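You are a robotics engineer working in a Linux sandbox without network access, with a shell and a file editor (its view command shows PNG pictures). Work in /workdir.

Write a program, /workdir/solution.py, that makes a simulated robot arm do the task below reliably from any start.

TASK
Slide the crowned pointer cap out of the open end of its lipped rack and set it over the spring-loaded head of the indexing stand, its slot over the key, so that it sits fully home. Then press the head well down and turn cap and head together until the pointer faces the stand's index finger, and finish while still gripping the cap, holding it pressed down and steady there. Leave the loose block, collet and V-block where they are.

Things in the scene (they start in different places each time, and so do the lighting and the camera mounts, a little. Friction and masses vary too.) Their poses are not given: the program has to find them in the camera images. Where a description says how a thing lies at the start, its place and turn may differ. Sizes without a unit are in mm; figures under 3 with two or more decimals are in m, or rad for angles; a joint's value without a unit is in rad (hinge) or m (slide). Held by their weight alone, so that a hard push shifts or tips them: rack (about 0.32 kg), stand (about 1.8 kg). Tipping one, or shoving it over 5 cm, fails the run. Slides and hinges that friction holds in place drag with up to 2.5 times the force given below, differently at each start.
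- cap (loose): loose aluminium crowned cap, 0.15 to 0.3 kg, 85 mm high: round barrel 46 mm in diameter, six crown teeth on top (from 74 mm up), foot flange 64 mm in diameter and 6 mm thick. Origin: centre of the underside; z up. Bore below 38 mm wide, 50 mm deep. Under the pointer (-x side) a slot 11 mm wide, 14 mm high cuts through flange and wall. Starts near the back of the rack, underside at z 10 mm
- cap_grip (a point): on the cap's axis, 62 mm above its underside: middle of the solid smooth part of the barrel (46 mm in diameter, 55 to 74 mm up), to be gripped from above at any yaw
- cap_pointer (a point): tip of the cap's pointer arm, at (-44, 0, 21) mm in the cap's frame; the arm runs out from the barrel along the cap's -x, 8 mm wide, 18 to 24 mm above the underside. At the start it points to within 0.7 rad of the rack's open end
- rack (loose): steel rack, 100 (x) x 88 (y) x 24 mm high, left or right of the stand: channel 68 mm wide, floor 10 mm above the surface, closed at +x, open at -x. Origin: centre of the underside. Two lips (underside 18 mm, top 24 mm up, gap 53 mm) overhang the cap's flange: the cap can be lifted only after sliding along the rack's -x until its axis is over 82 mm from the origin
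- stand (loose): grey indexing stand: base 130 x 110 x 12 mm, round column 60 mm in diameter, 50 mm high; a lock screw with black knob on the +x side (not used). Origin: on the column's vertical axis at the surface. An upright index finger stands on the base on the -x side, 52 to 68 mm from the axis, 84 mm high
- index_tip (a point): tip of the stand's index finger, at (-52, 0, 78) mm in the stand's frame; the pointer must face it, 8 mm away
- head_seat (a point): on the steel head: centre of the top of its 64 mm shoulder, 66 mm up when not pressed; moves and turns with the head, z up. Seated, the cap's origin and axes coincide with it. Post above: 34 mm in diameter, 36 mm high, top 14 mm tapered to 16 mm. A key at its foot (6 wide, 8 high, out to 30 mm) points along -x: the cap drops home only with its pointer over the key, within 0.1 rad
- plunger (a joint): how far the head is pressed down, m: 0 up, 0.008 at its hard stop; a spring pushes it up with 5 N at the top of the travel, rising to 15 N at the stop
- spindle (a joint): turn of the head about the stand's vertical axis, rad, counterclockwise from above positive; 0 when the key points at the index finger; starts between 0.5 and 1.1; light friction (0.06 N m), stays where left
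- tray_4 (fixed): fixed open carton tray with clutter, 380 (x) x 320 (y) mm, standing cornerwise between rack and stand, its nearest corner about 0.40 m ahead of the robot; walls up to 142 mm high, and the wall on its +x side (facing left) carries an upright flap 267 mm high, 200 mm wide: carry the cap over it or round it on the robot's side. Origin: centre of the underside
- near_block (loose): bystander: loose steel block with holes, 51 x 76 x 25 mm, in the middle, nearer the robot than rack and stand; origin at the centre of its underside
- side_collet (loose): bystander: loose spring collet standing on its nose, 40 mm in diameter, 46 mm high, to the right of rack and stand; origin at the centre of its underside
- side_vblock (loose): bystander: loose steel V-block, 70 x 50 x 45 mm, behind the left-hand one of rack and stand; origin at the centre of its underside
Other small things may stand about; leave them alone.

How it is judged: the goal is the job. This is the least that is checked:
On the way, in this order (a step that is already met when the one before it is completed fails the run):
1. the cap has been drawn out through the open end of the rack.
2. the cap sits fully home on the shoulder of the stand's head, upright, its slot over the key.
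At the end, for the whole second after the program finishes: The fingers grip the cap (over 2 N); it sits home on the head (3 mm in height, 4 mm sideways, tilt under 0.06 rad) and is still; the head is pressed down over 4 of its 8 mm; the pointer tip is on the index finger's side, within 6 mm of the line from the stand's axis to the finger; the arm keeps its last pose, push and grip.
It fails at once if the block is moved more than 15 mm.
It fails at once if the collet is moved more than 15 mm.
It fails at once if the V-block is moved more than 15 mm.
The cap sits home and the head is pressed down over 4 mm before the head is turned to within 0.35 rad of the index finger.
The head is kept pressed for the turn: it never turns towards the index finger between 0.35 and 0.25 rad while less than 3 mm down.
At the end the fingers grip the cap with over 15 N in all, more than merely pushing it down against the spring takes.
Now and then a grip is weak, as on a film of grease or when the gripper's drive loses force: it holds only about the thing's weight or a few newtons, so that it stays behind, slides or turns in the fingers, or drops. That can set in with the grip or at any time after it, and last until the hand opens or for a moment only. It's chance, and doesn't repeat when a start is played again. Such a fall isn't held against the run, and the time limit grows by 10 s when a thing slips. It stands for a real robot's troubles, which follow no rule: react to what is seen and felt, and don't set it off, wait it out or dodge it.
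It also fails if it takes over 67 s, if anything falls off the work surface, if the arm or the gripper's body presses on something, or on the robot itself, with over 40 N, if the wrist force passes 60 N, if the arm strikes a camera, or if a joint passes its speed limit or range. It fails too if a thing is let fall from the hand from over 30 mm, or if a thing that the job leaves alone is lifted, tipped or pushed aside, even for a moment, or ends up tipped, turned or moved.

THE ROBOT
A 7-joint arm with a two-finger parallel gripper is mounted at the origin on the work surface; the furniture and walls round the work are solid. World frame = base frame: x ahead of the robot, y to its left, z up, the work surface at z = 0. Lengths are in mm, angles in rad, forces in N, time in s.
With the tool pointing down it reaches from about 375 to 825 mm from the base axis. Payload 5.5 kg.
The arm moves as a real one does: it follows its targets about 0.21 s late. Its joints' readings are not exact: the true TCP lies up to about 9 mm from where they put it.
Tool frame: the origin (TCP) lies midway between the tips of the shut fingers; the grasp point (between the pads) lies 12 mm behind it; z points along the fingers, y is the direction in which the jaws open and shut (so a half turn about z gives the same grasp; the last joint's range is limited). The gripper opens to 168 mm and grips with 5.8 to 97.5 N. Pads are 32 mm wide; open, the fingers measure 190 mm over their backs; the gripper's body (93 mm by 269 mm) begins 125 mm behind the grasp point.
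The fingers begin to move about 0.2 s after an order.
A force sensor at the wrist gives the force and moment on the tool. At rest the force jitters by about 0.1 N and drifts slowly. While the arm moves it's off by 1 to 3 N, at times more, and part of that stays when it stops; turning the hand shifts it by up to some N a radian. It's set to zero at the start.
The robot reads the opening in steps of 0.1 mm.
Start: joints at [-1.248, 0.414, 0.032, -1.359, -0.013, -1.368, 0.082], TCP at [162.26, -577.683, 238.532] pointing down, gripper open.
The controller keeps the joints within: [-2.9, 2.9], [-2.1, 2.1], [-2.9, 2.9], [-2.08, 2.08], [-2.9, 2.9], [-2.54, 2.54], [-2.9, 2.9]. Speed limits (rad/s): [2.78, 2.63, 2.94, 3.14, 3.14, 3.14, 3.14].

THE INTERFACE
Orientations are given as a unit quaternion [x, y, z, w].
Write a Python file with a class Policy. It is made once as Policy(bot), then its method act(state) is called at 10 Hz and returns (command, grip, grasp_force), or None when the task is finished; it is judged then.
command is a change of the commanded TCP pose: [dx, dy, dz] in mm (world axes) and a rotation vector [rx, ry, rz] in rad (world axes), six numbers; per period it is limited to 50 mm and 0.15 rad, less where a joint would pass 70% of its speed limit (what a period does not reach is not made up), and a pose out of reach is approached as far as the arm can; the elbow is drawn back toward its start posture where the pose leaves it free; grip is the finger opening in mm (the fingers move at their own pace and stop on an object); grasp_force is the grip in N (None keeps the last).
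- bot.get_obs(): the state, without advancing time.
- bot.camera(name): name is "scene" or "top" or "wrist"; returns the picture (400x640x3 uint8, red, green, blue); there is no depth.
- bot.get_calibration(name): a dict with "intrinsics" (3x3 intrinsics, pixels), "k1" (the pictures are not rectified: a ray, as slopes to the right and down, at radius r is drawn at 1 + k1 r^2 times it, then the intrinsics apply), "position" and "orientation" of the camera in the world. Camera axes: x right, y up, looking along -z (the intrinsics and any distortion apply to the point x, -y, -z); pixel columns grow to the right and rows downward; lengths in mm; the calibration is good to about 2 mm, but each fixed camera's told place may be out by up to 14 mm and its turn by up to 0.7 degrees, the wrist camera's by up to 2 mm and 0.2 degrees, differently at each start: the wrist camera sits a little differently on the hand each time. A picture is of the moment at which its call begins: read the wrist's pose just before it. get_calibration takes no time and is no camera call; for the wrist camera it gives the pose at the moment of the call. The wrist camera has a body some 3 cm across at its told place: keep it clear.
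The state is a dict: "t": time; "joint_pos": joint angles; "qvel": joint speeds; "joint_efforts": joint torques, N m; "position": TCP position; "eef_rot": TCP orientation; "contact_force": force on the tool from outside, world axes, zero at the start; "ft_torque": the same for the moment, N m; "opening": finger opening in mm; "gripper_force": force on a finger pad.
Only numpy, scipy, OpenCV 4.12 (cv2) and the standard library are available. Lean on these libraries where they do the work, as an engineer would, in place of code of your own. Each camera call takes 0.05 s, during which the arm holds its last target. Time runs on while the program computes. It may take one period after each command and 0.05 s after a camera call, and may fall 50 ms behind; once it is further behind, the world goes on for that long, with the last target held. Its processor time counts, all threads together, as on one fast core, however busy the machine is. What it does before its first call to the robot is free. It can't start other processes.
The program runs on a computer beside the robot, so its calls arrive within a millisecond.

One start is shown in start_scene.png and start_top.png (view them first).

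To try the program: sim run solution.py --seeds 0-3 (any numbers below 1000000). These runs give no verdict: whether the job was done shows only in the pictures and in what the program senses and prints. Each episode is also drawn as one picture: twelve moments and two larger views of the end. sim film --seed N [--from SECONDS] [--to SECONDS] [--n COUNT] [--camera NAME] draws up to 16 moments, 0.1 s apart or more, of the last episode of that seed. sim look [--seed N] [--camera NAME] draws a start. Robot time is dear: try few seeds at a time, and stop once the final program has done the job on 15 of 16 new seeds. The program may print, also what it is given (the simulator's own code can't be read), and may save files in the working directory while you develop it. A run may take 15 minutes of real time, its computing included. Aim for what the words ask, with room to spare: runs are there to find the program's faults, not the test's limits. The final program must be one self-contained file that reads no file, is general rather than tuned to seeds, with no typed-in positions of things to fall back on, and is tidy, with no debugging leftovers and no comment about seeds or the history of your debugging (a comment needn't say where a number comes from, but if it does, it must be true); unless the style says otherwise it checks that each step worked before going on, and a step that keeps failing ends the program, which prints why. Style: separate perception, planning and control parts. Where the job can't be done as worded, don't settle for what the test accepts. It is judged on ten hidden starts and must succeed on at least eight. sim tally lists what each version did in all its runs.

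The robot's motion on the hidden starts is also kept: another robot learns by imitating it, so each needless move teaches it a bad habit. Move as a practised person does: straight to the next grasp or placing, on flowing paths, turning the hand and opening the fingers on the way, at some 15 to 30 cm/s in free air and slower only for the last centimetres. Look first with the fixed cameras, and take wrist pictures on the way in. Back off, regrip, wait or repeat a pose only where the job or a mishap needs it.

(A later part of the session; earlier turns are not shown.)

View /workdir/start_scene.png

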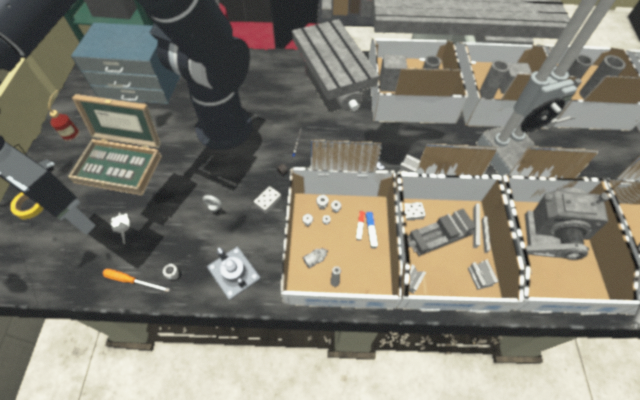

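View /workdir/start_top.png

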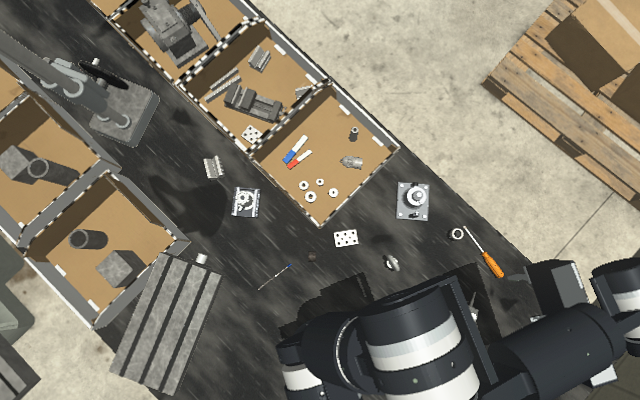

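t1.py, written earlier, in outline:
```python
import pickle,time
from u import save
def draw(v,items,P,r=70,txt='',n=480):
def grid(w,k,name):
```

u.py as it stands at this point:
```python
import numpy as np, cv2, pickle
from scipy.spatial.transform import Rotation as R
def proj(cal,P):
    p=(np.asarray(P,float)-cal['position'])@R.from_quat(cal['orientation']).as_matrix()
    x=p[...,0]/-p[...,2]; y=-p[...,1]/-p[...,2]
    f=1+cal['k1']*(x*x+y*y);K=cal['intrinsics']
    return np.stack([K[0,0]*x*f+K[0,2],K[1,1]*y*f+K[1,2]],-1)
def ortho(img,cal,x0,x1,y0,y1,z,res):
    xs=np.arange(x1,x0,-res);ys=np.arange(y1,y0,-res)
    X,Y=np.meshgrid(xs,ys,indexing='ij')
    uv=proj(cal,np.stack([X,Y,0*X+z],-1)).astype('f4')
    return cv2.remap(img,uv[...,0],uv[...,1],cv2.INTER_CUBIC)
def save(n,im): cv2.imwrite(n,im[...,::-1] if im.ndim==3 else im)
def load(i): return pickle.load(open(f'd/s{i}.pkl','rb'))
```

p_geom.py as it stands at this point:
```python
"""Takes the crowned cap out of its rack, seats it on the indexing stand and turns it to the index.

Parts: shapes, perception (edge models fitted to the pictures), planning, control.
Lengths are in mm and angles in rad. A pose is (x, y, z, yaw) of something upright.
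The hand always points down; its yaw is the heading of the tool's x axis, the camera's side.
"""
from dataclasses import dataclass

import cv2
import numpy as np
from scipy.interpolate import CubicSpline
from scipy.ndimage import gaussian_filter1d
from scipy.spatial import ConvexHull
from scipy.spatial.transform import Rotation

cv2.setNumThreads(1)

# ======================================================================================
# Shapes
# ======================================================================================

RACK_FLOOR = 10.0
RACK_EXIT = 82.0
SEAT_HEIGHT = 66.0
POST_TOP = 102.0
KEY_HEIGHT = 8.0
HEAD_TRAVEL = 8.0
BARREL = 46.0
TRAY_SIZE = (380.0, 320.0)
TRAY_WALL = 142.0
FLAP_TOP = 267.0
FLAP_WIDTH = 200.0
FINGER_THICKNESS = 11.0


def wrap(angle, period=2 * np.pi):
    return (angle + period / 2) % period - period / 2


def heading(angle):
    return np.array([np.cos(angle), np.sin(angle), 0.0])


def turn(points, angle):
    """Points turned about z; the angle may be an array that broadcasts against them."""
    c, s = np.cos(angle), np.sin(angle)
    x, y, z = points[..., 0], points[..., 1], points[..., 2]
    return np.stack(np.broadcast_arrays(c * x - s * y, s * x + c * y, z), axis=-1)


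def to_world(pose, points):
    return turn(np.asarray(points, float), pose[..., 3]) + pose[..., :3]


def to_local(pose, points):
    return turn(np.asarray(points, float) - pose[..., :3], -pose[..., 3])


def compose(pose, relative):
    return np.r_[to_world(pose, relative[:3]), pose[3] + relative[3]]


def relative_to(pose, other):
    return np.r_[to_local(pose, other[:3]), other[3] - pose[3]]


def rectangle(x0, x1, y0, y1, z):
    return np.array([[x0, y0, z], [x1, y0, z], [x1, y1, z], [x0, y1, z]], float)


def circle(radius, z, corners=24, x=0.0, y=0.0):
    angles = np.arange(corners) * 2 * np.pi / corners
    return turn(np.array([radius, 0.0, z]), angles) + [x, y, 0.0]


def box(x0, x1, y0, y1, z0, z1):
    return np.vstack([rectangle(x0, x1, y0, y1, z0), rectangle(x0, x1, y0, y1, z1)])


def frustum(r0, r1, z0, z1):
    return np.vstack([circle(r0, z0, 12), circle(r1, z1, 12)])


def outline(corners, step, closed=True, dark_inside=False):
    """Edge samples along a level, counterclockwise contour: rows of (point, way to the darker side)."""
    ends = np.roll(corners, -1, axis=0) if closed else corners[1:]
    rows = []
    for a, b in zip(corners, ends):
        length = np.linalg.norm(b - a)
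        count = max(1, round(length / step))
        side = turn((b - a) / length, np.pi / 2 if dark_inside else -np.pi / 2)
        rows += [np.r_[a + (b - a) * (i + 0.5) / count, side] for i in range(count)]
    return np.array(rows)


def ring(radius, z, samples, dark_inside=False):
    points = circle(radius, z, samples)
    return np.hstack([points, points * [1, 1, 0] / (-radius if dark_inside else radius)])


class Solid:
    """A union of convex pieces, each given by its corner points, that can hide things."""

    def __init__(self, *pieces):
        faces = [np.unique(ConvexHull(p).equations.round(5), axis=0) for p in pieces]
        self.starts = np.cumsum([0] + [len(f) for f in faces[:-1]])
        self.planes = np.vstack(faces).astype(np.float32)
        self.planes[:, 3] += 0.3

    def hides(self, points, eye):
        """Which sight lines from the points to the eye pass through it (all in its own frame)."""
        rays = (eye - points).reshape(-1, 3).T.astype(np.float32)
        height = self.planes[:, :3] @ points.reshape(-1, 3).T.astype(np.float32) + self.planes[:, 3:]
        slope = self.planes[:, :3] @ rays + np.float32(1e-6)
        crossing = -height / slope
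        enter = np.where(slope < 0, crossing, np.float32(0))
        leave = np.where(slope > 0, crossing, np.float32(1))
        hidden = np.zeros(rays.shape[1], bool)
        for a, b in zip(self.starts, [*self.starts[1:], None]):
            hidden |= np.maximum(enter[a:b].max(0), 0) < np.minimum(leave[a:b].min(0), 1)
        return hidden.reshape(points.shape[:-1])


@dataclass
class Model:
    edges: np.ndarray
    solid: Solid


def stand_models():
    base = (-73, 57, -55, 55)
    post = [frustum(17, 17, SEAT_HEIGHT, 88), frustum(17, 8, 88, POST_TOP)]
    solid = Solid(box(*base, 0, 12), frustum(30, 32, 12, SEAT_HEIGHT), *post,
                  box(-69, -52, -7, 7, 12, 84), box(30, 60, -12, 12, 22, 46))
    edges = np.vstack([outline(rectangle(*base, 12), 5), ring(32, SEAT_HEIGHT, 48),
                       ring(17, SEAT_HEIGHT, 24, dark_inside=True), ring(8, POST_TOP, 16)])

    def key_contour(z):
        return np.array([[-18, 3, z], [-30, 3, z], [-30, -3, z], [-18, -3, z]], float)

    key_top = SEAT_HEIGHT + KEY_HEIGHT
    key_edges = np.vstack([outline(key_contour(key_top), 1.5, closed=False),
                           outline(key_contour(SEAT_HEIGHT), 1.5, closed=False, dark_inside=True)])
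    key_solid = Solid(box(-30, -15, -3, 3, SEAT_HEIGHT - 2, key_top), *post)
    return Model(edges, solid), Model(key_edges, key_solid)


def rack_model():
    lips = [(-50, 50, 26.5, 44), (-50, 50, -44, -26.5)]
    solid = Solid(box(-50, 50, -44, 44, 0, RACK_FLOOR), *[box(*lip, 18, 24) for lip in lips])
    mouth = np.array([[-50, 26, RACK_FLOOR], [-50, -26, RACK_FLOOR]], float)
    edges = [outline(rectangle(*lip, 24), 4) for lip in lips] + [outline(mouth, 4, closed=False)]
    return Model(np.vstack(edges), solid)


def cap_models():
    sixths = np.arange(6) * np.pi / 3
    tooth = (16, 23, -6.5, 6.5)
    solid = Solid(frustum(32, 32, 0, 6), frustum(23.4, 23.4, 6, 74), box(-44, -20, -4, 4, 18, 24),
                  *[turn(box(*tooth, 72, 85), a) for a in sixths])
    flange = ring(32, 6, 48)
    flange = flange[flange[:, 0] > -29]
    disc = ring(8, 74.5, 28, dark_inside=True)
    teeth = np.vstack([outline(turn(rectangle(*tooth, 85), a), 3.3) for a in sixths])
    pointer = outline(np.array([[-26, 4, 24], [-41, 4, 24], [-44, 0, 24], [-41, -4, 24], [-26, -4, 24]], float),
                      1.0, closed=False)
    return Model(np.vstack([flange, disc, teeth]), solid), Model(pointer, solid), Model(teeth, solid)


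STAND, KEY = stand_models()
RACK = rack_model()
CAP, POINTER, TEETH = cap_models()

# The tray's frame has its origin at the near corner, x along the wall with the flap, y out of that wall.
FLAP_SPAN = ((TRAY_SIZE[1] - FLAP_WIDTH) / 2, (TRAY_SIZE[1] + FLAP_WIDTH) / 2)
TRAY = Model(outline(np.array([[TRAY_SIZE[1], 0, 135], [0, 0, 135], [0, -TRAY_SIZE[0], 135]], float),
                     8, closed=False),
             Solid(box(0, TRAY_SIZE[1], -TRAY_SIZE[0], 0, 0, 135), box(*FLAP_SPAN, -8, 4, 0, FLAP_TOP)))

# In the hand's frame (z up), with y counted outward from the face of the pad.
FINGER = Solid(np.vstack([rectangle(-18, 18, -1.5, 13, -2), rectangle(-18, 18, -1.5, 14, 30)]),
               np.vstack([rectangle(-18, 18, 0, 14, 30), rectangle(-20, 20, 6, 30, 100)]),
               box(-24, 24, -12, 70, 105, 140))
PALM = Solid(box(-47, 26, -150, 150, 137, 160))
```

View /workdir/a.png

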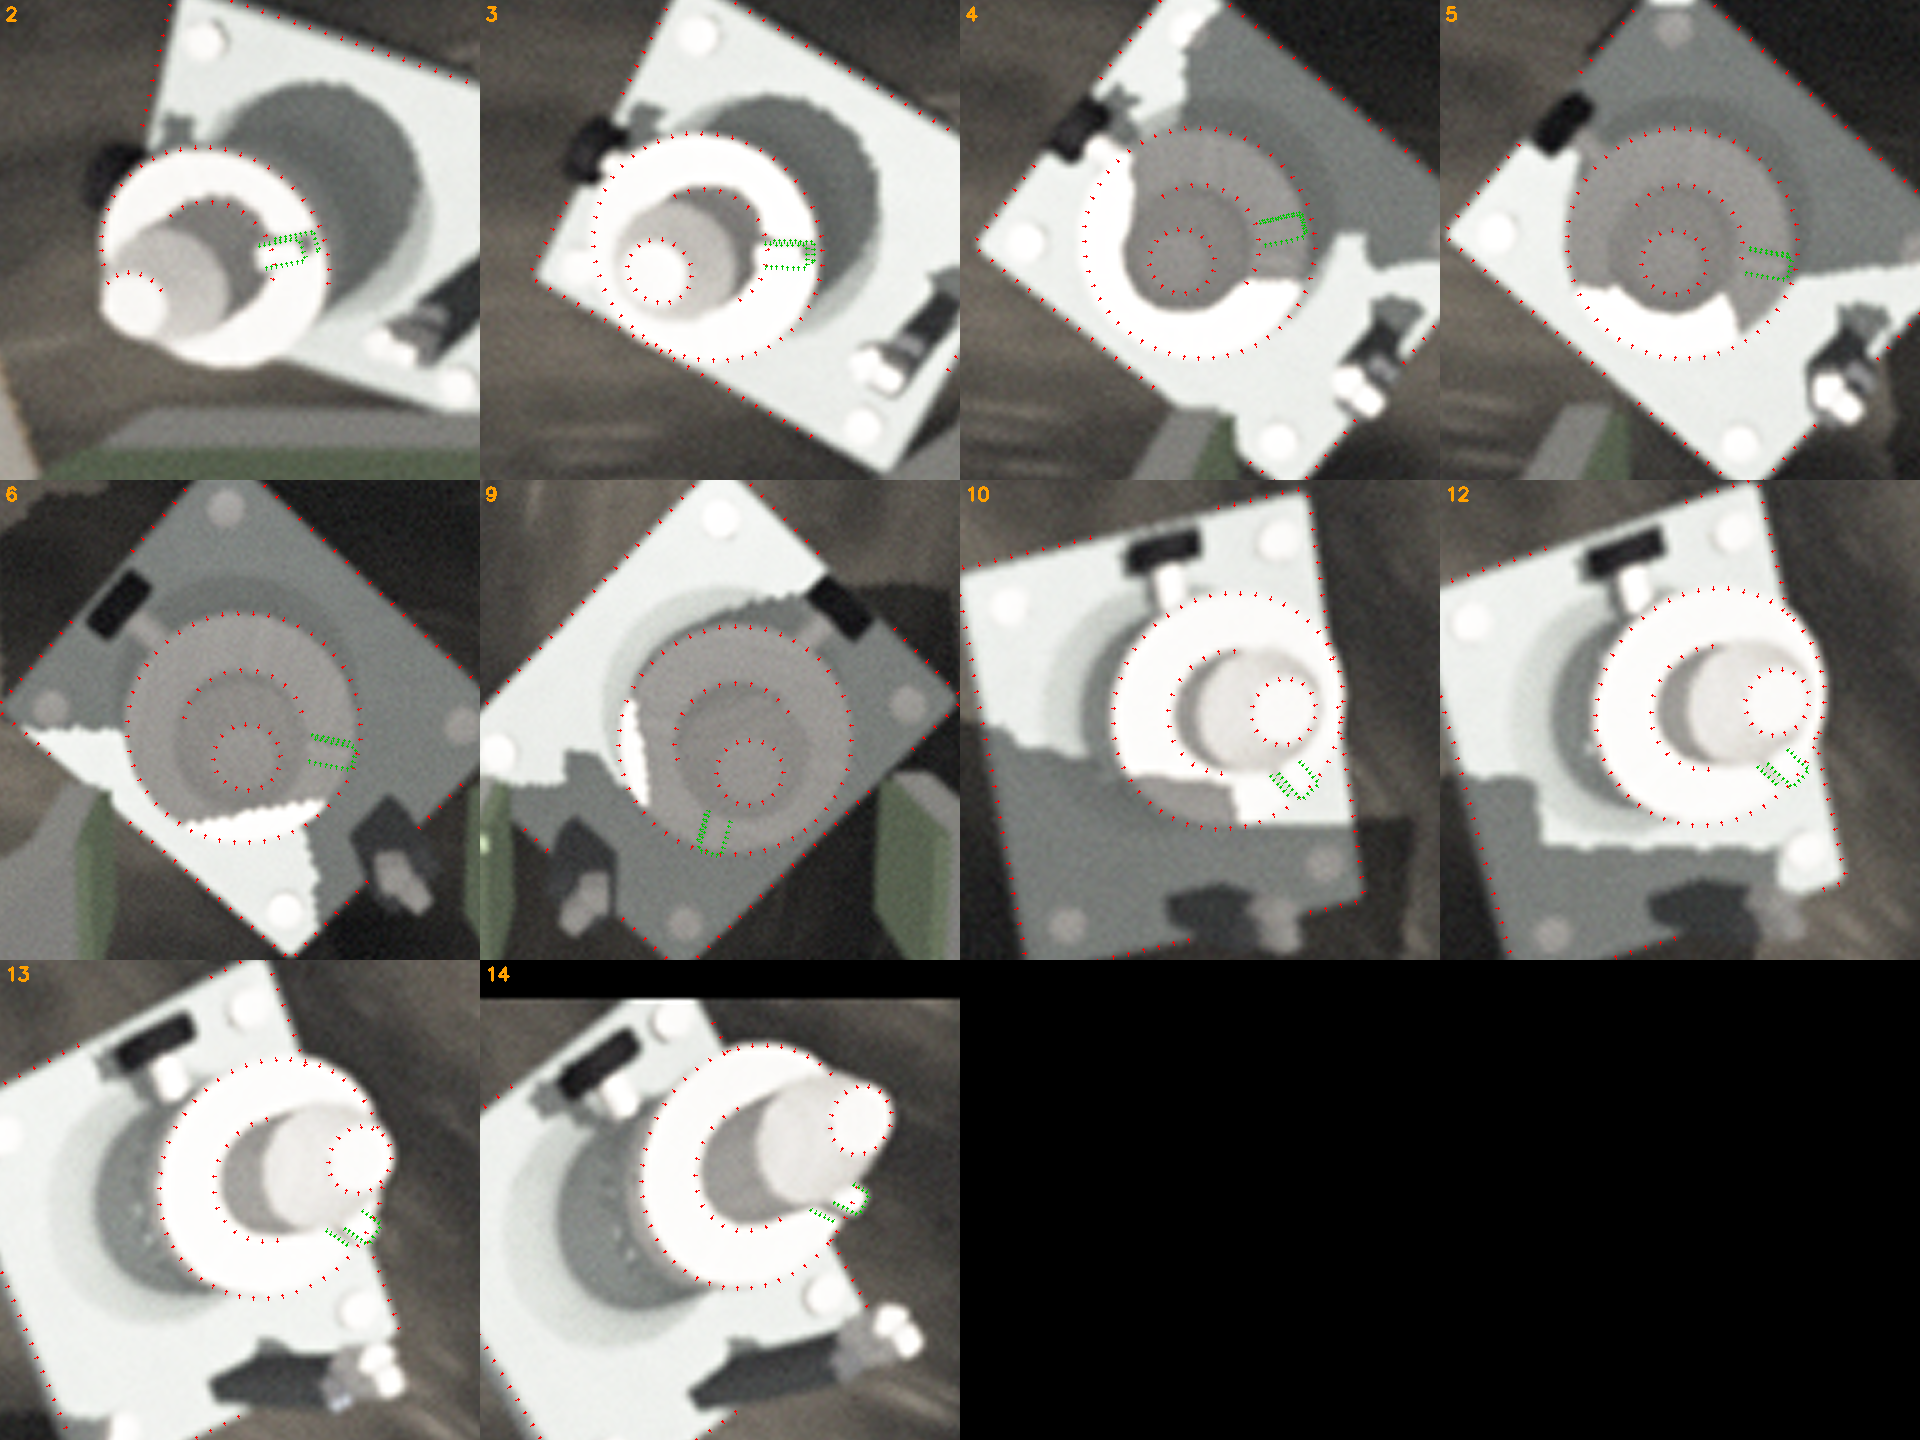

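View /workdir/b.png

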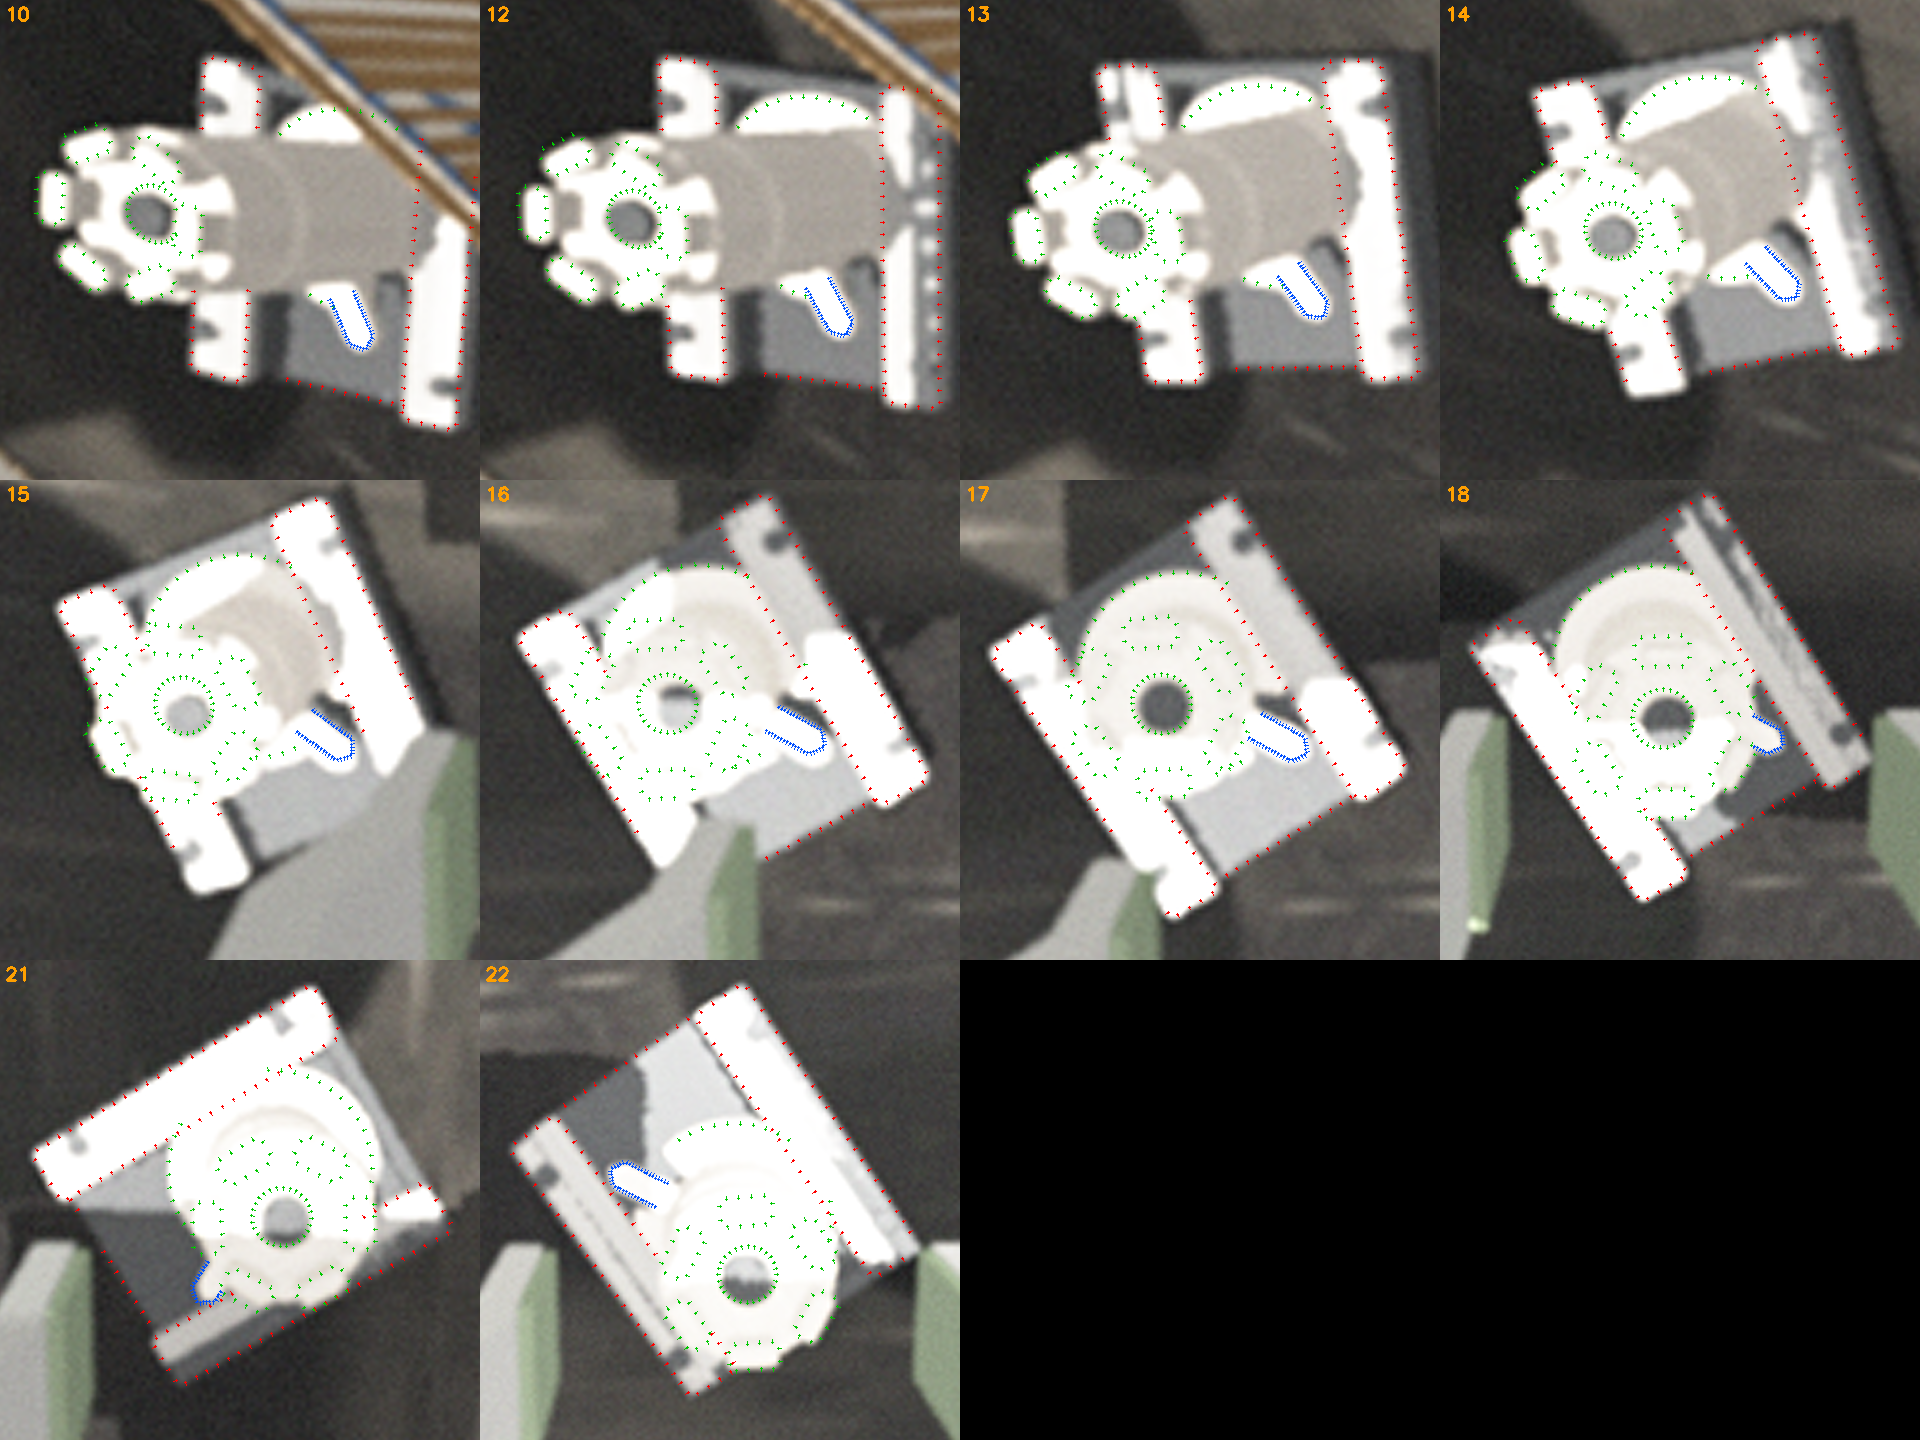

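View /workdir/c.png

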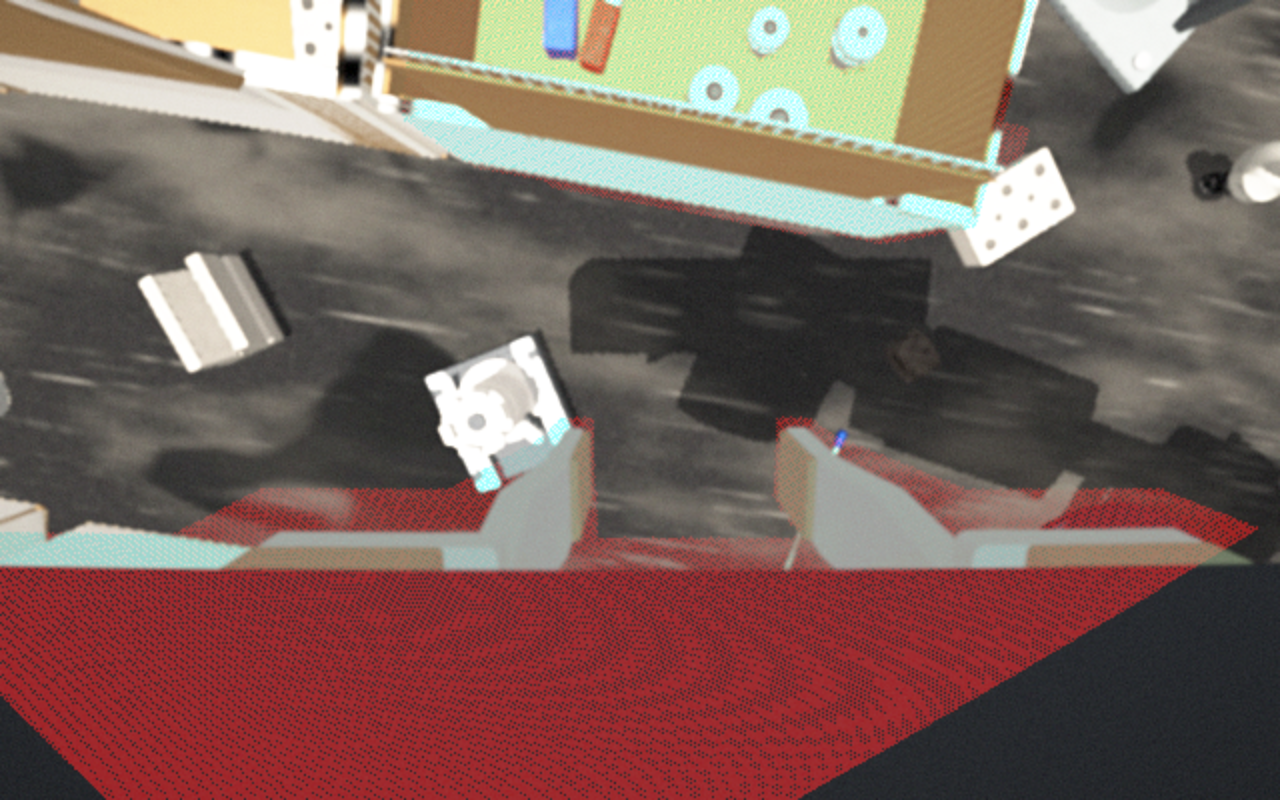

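```bash
cd /workdir; python3 - <<'E'
s=open('p_geom.py').read()
s=s.replace("box(-24, 24, -12, 70, 105, 140))","box(-16, 16, 0, 90, 112, 140))").replace("rectangle(-20, 20, 6, 30, 100)","rectangle(-18, 18, 6, 28, 100)")
s=s.replace("PALM = Solid(box(-47, 26, -150, 150, 137, 160))","PALM = Solid(box(-47, 47, -135, 135, 137, 192))")
s=s.replace("disc = ring(8, 74.5","disc = ring(7.3, 74.5")
s=s.replace("[[-26, 4, 24], [-41, 4, 24], [-44, 0, 24], [-41, -4, 24], [-26, -4, 24]]","[[-26, 4.8, 24], [-41, 4.8, 24], [-45, 0, 24], [-41, -4.8, 24], [-26, -4.8, 24]]")
open('p_geom.py','w').write(s)
E
cat > p_find.py <<'E'


class Failure(Exception):
    """The job cannot be carried on."""


def plan_view(view, height, cell):
    """The picture laid out on a level plane over the arm's reach, and each cell's place in the world."""
    xs, ys = np.arange(0.0, 900.0, cell), np.arange(-700.0, 700.0, cell)
    places = np.stack(np.meshgrid(xs, ys, [height], indexing="ij"), axis=-1)[:, :, 0]
    return cv2.remap(view.image, view.project(places).astype(np.float32), None, cv2.INTER_LINEAR), places


def bright_patches(view):
    """Places of the light, compact patches within the arm's reach."""
    cell = 4.0
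    image, places = plan_view(view, 20.0, cell)
    radius = np.hypot(places[..., 0], places[..., 1])
    light = np.sqrt(image.min(axis=2).astype(np.float32))
    response = cv2.blur(light, (23, 23)) - cv2.blur(light, (45, 45))
    peaks = (response == cv2.dilate(response, np.ones((15, 15)))) & (radius > 375) & (radius < 825)
    return places[peaks][np.argsort(-response[peaks])[:8]]


def locate(view, model, places, height, yaws, reach, step):
    """The best fit of a model standing at the given height near one of the places, and its score."""
    trials = [search_shift(view, model, np.r_[place[:2], height, yaw], reach, step)
              for place in places for yaw in yaws]
    pose, score = max(trials, key=lambda trial: trial[1])
    fit = fit_pose(view, model, pose, [6, 6, 0.01, 0.15], reaches=(2.0, 1.5, 1.5))
    return (fit.pose, score) if fit else (pose, 0.0)


def survey(view):
    """Poses of tray, stand, rack and cap in the overhead picture."""
    ahead = [np.array([400.0, 0.0])]
    tray, tray_score = locate(view, TRAY, ahead, 0.0, np.pi / 4 + np.array([-0.04, 0, 0.04]), 60, 4)
    places = [p for p in bright_patches(view) if not (to_local(tray, p) * [1, -1, 0] >= 0).all()]
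    yaws = np.arange(-1.2, 1.21, 0.15)
    stand, stand_score = locate(view, STAND, places, 0.0, yaws, 20, 4)
    places = [p for p in places if np.linalg.norm(p[:2] - stand[:2]) > 100]
    rack, rack_score = locate(view, RACK, places, 0.0, yaws, 16, 4)
    cap, cap_score = locate(view, CAP, [to_world(rack, [10, 0, 0])], RACK_FLOOR, [rack[3]], 8, 1)
    print(np.array([tray_score, stand_score, rack_score, cap_score]),len(places))
    return tray, stand, rack, cap
E
cat > t2.py <<'E'
from t1 import *
exec(open('p_find.py').read())
from u import load
w=[]
for i in range(12):
    v=View(*load(i)['top']);t=time.time();T,S,K,C=survey(v)
    v.obstacles=[(CAP.solid,C),(RACK.solid,K)]
    k=AngleVote(POINTER,K[3]+np.arange(-.8,.81,.04),20);k.add(v,C[:3]);C[3]=k.best()
    d=T-[403,2,0,0];ex=to_world(K,[-86,0,0])-d[:3]
    print(i,round(time.time()-t,2),T,S,K,relative_to(K,C),'exit r',np.hypot(*ex[:2]).round(),'flapd',max(to_local(T,S[:3])[1],to_local(T,K[:3])[1]).round())
    w+=[draw(v,[(STAND,S)],S[:3]+[0,0,30],90,n=300),draw(v,[(RACK,K),(CAP,C),(POINTER,C)],K[:3]+[0,0,30],n=300),draw(v,[(TRAY,T)],T[:3]+[120,0,130],220,n=300)]
grid(w,6,'a.png')
E
OMP_NUM_THREADS=1 python3 t2.py
```

View /workdir/a.png

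```text
[0.635 0.689 0.695 0.31 ] 6
0 0.16 [404.991   5.776   0.      0.748] [ 470.504 -248.647    0.       0.218] [467.893 313.905   0.     -0.256] [11.624 -0.352 10.     0.471] exit r 507.0 flapd 183.0
[0.629 0.715 0.601 0.371] 5
1 0.14 [385.155  16.184   0.      0.781] [540.857 345.967  -0.     -0.092] [ 531.226 -282.55    -0.       0.229] [-0.086 -1.114 10.    -0.268] exit r 563.0 flapd 124.0
[0.574 0.706 0.635 0.506] 6
2 0.15 [403.613   3.12   -0.      0.785] [ 473.739 -236.415    0.      -0.454] [459.779 339.986   0.     -0.208] [ 8.195  0.299 10.    -0.104] exit r 518.0 flapd 199.0
[0.645 0.73  0.646 0.484] 6
3 0.16 [394.777 -10.229   0.      0.773] [497.894 258.425  -0.     -0.337] [ 500.536 -332.501    0.       0.041] [ 1.747  0.117 10.    -0.096] exit r 533.0 flapd 120.0
[0.511 0.708 0.62  0.456] 6
4 0.16 [387.842   7.614   0.      0.769] [ 451.946 -296.717   -0.      -0.331] [476.35  305.018  -0.     -0.221] [ 6.215 -0.206 10.    -0.092] exit r 517.0 flapd 152.0
[0.496 0.752 0.704 0.394] 6
5 0.16 [394.545   0.265   0.      0.788] [453.23  340.89   -0.     -0.461] [ 411.261 -280.344   -0.      -0.12 ] [10.763 -0.918 10.    -0.119] exit r 429.0 flapd 199.0
[0.5   0.753 0.707 0.369] 6
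6 0.16 [392.91   -6.408   0.      0.778] [ 512.323 -287.152   -0.      -0.162] [487.514 296.238  -0.     -0.051] [ 1.092  0.131 10.    -0.683] exit r 515.0 flapd 149.0
[0.604 0.775 0.671 0.351] 6
7 0.16 [399.552  -0.801  -0.      0.779] [503.342 322.892  -0.      0.329] [ 492.745 -278.427   -0.      -0.135] [ 5.059 -0.111 10.    -0.354] exit r 488.0 flapd 157.0
[0.526 0.692 0.678 0.367] 6
8 0.15 [390.919  -5.985  -0.      0.78 ] [ 478.236 -358.355   -0.      -0.129] [454.468 279.292  -0.      0.139] [ 6.133  0.071 10.    -0.413] exit r 470.0 flapd 158.0
[0.553 0.766 0.632 0.391] 6
9 0.16 [405.632   4.013   0.      0.783] [478.964 276.618  -0.      0.414] [ 469.988 -285.42    -0.       0.132] [ 4.154  0.381 10.    -0.702] exit r 485.0 flapd 141.0
[0.702 0.731 0.601 0.471] 4
10 0.12 [393.415   4.138   0.      0.78 ] [ 536.183 -302.532   -0.       0.339] [561.789 299.584  -0.     -0.183] [11.771  0.332 10.     0.111] exit r 579.0 flapd 92.0
[0.62  0.66  0.64  0.483] 6
11 0.15 [376.032  -0.282  -0.      0.783] [ 415.887 -278.052    0.      -0.365] [414.243 294.495  -0.     -0.236] [ 7.059  0.002 10.     0.241] exit r 478.0 flapd 182.0
```

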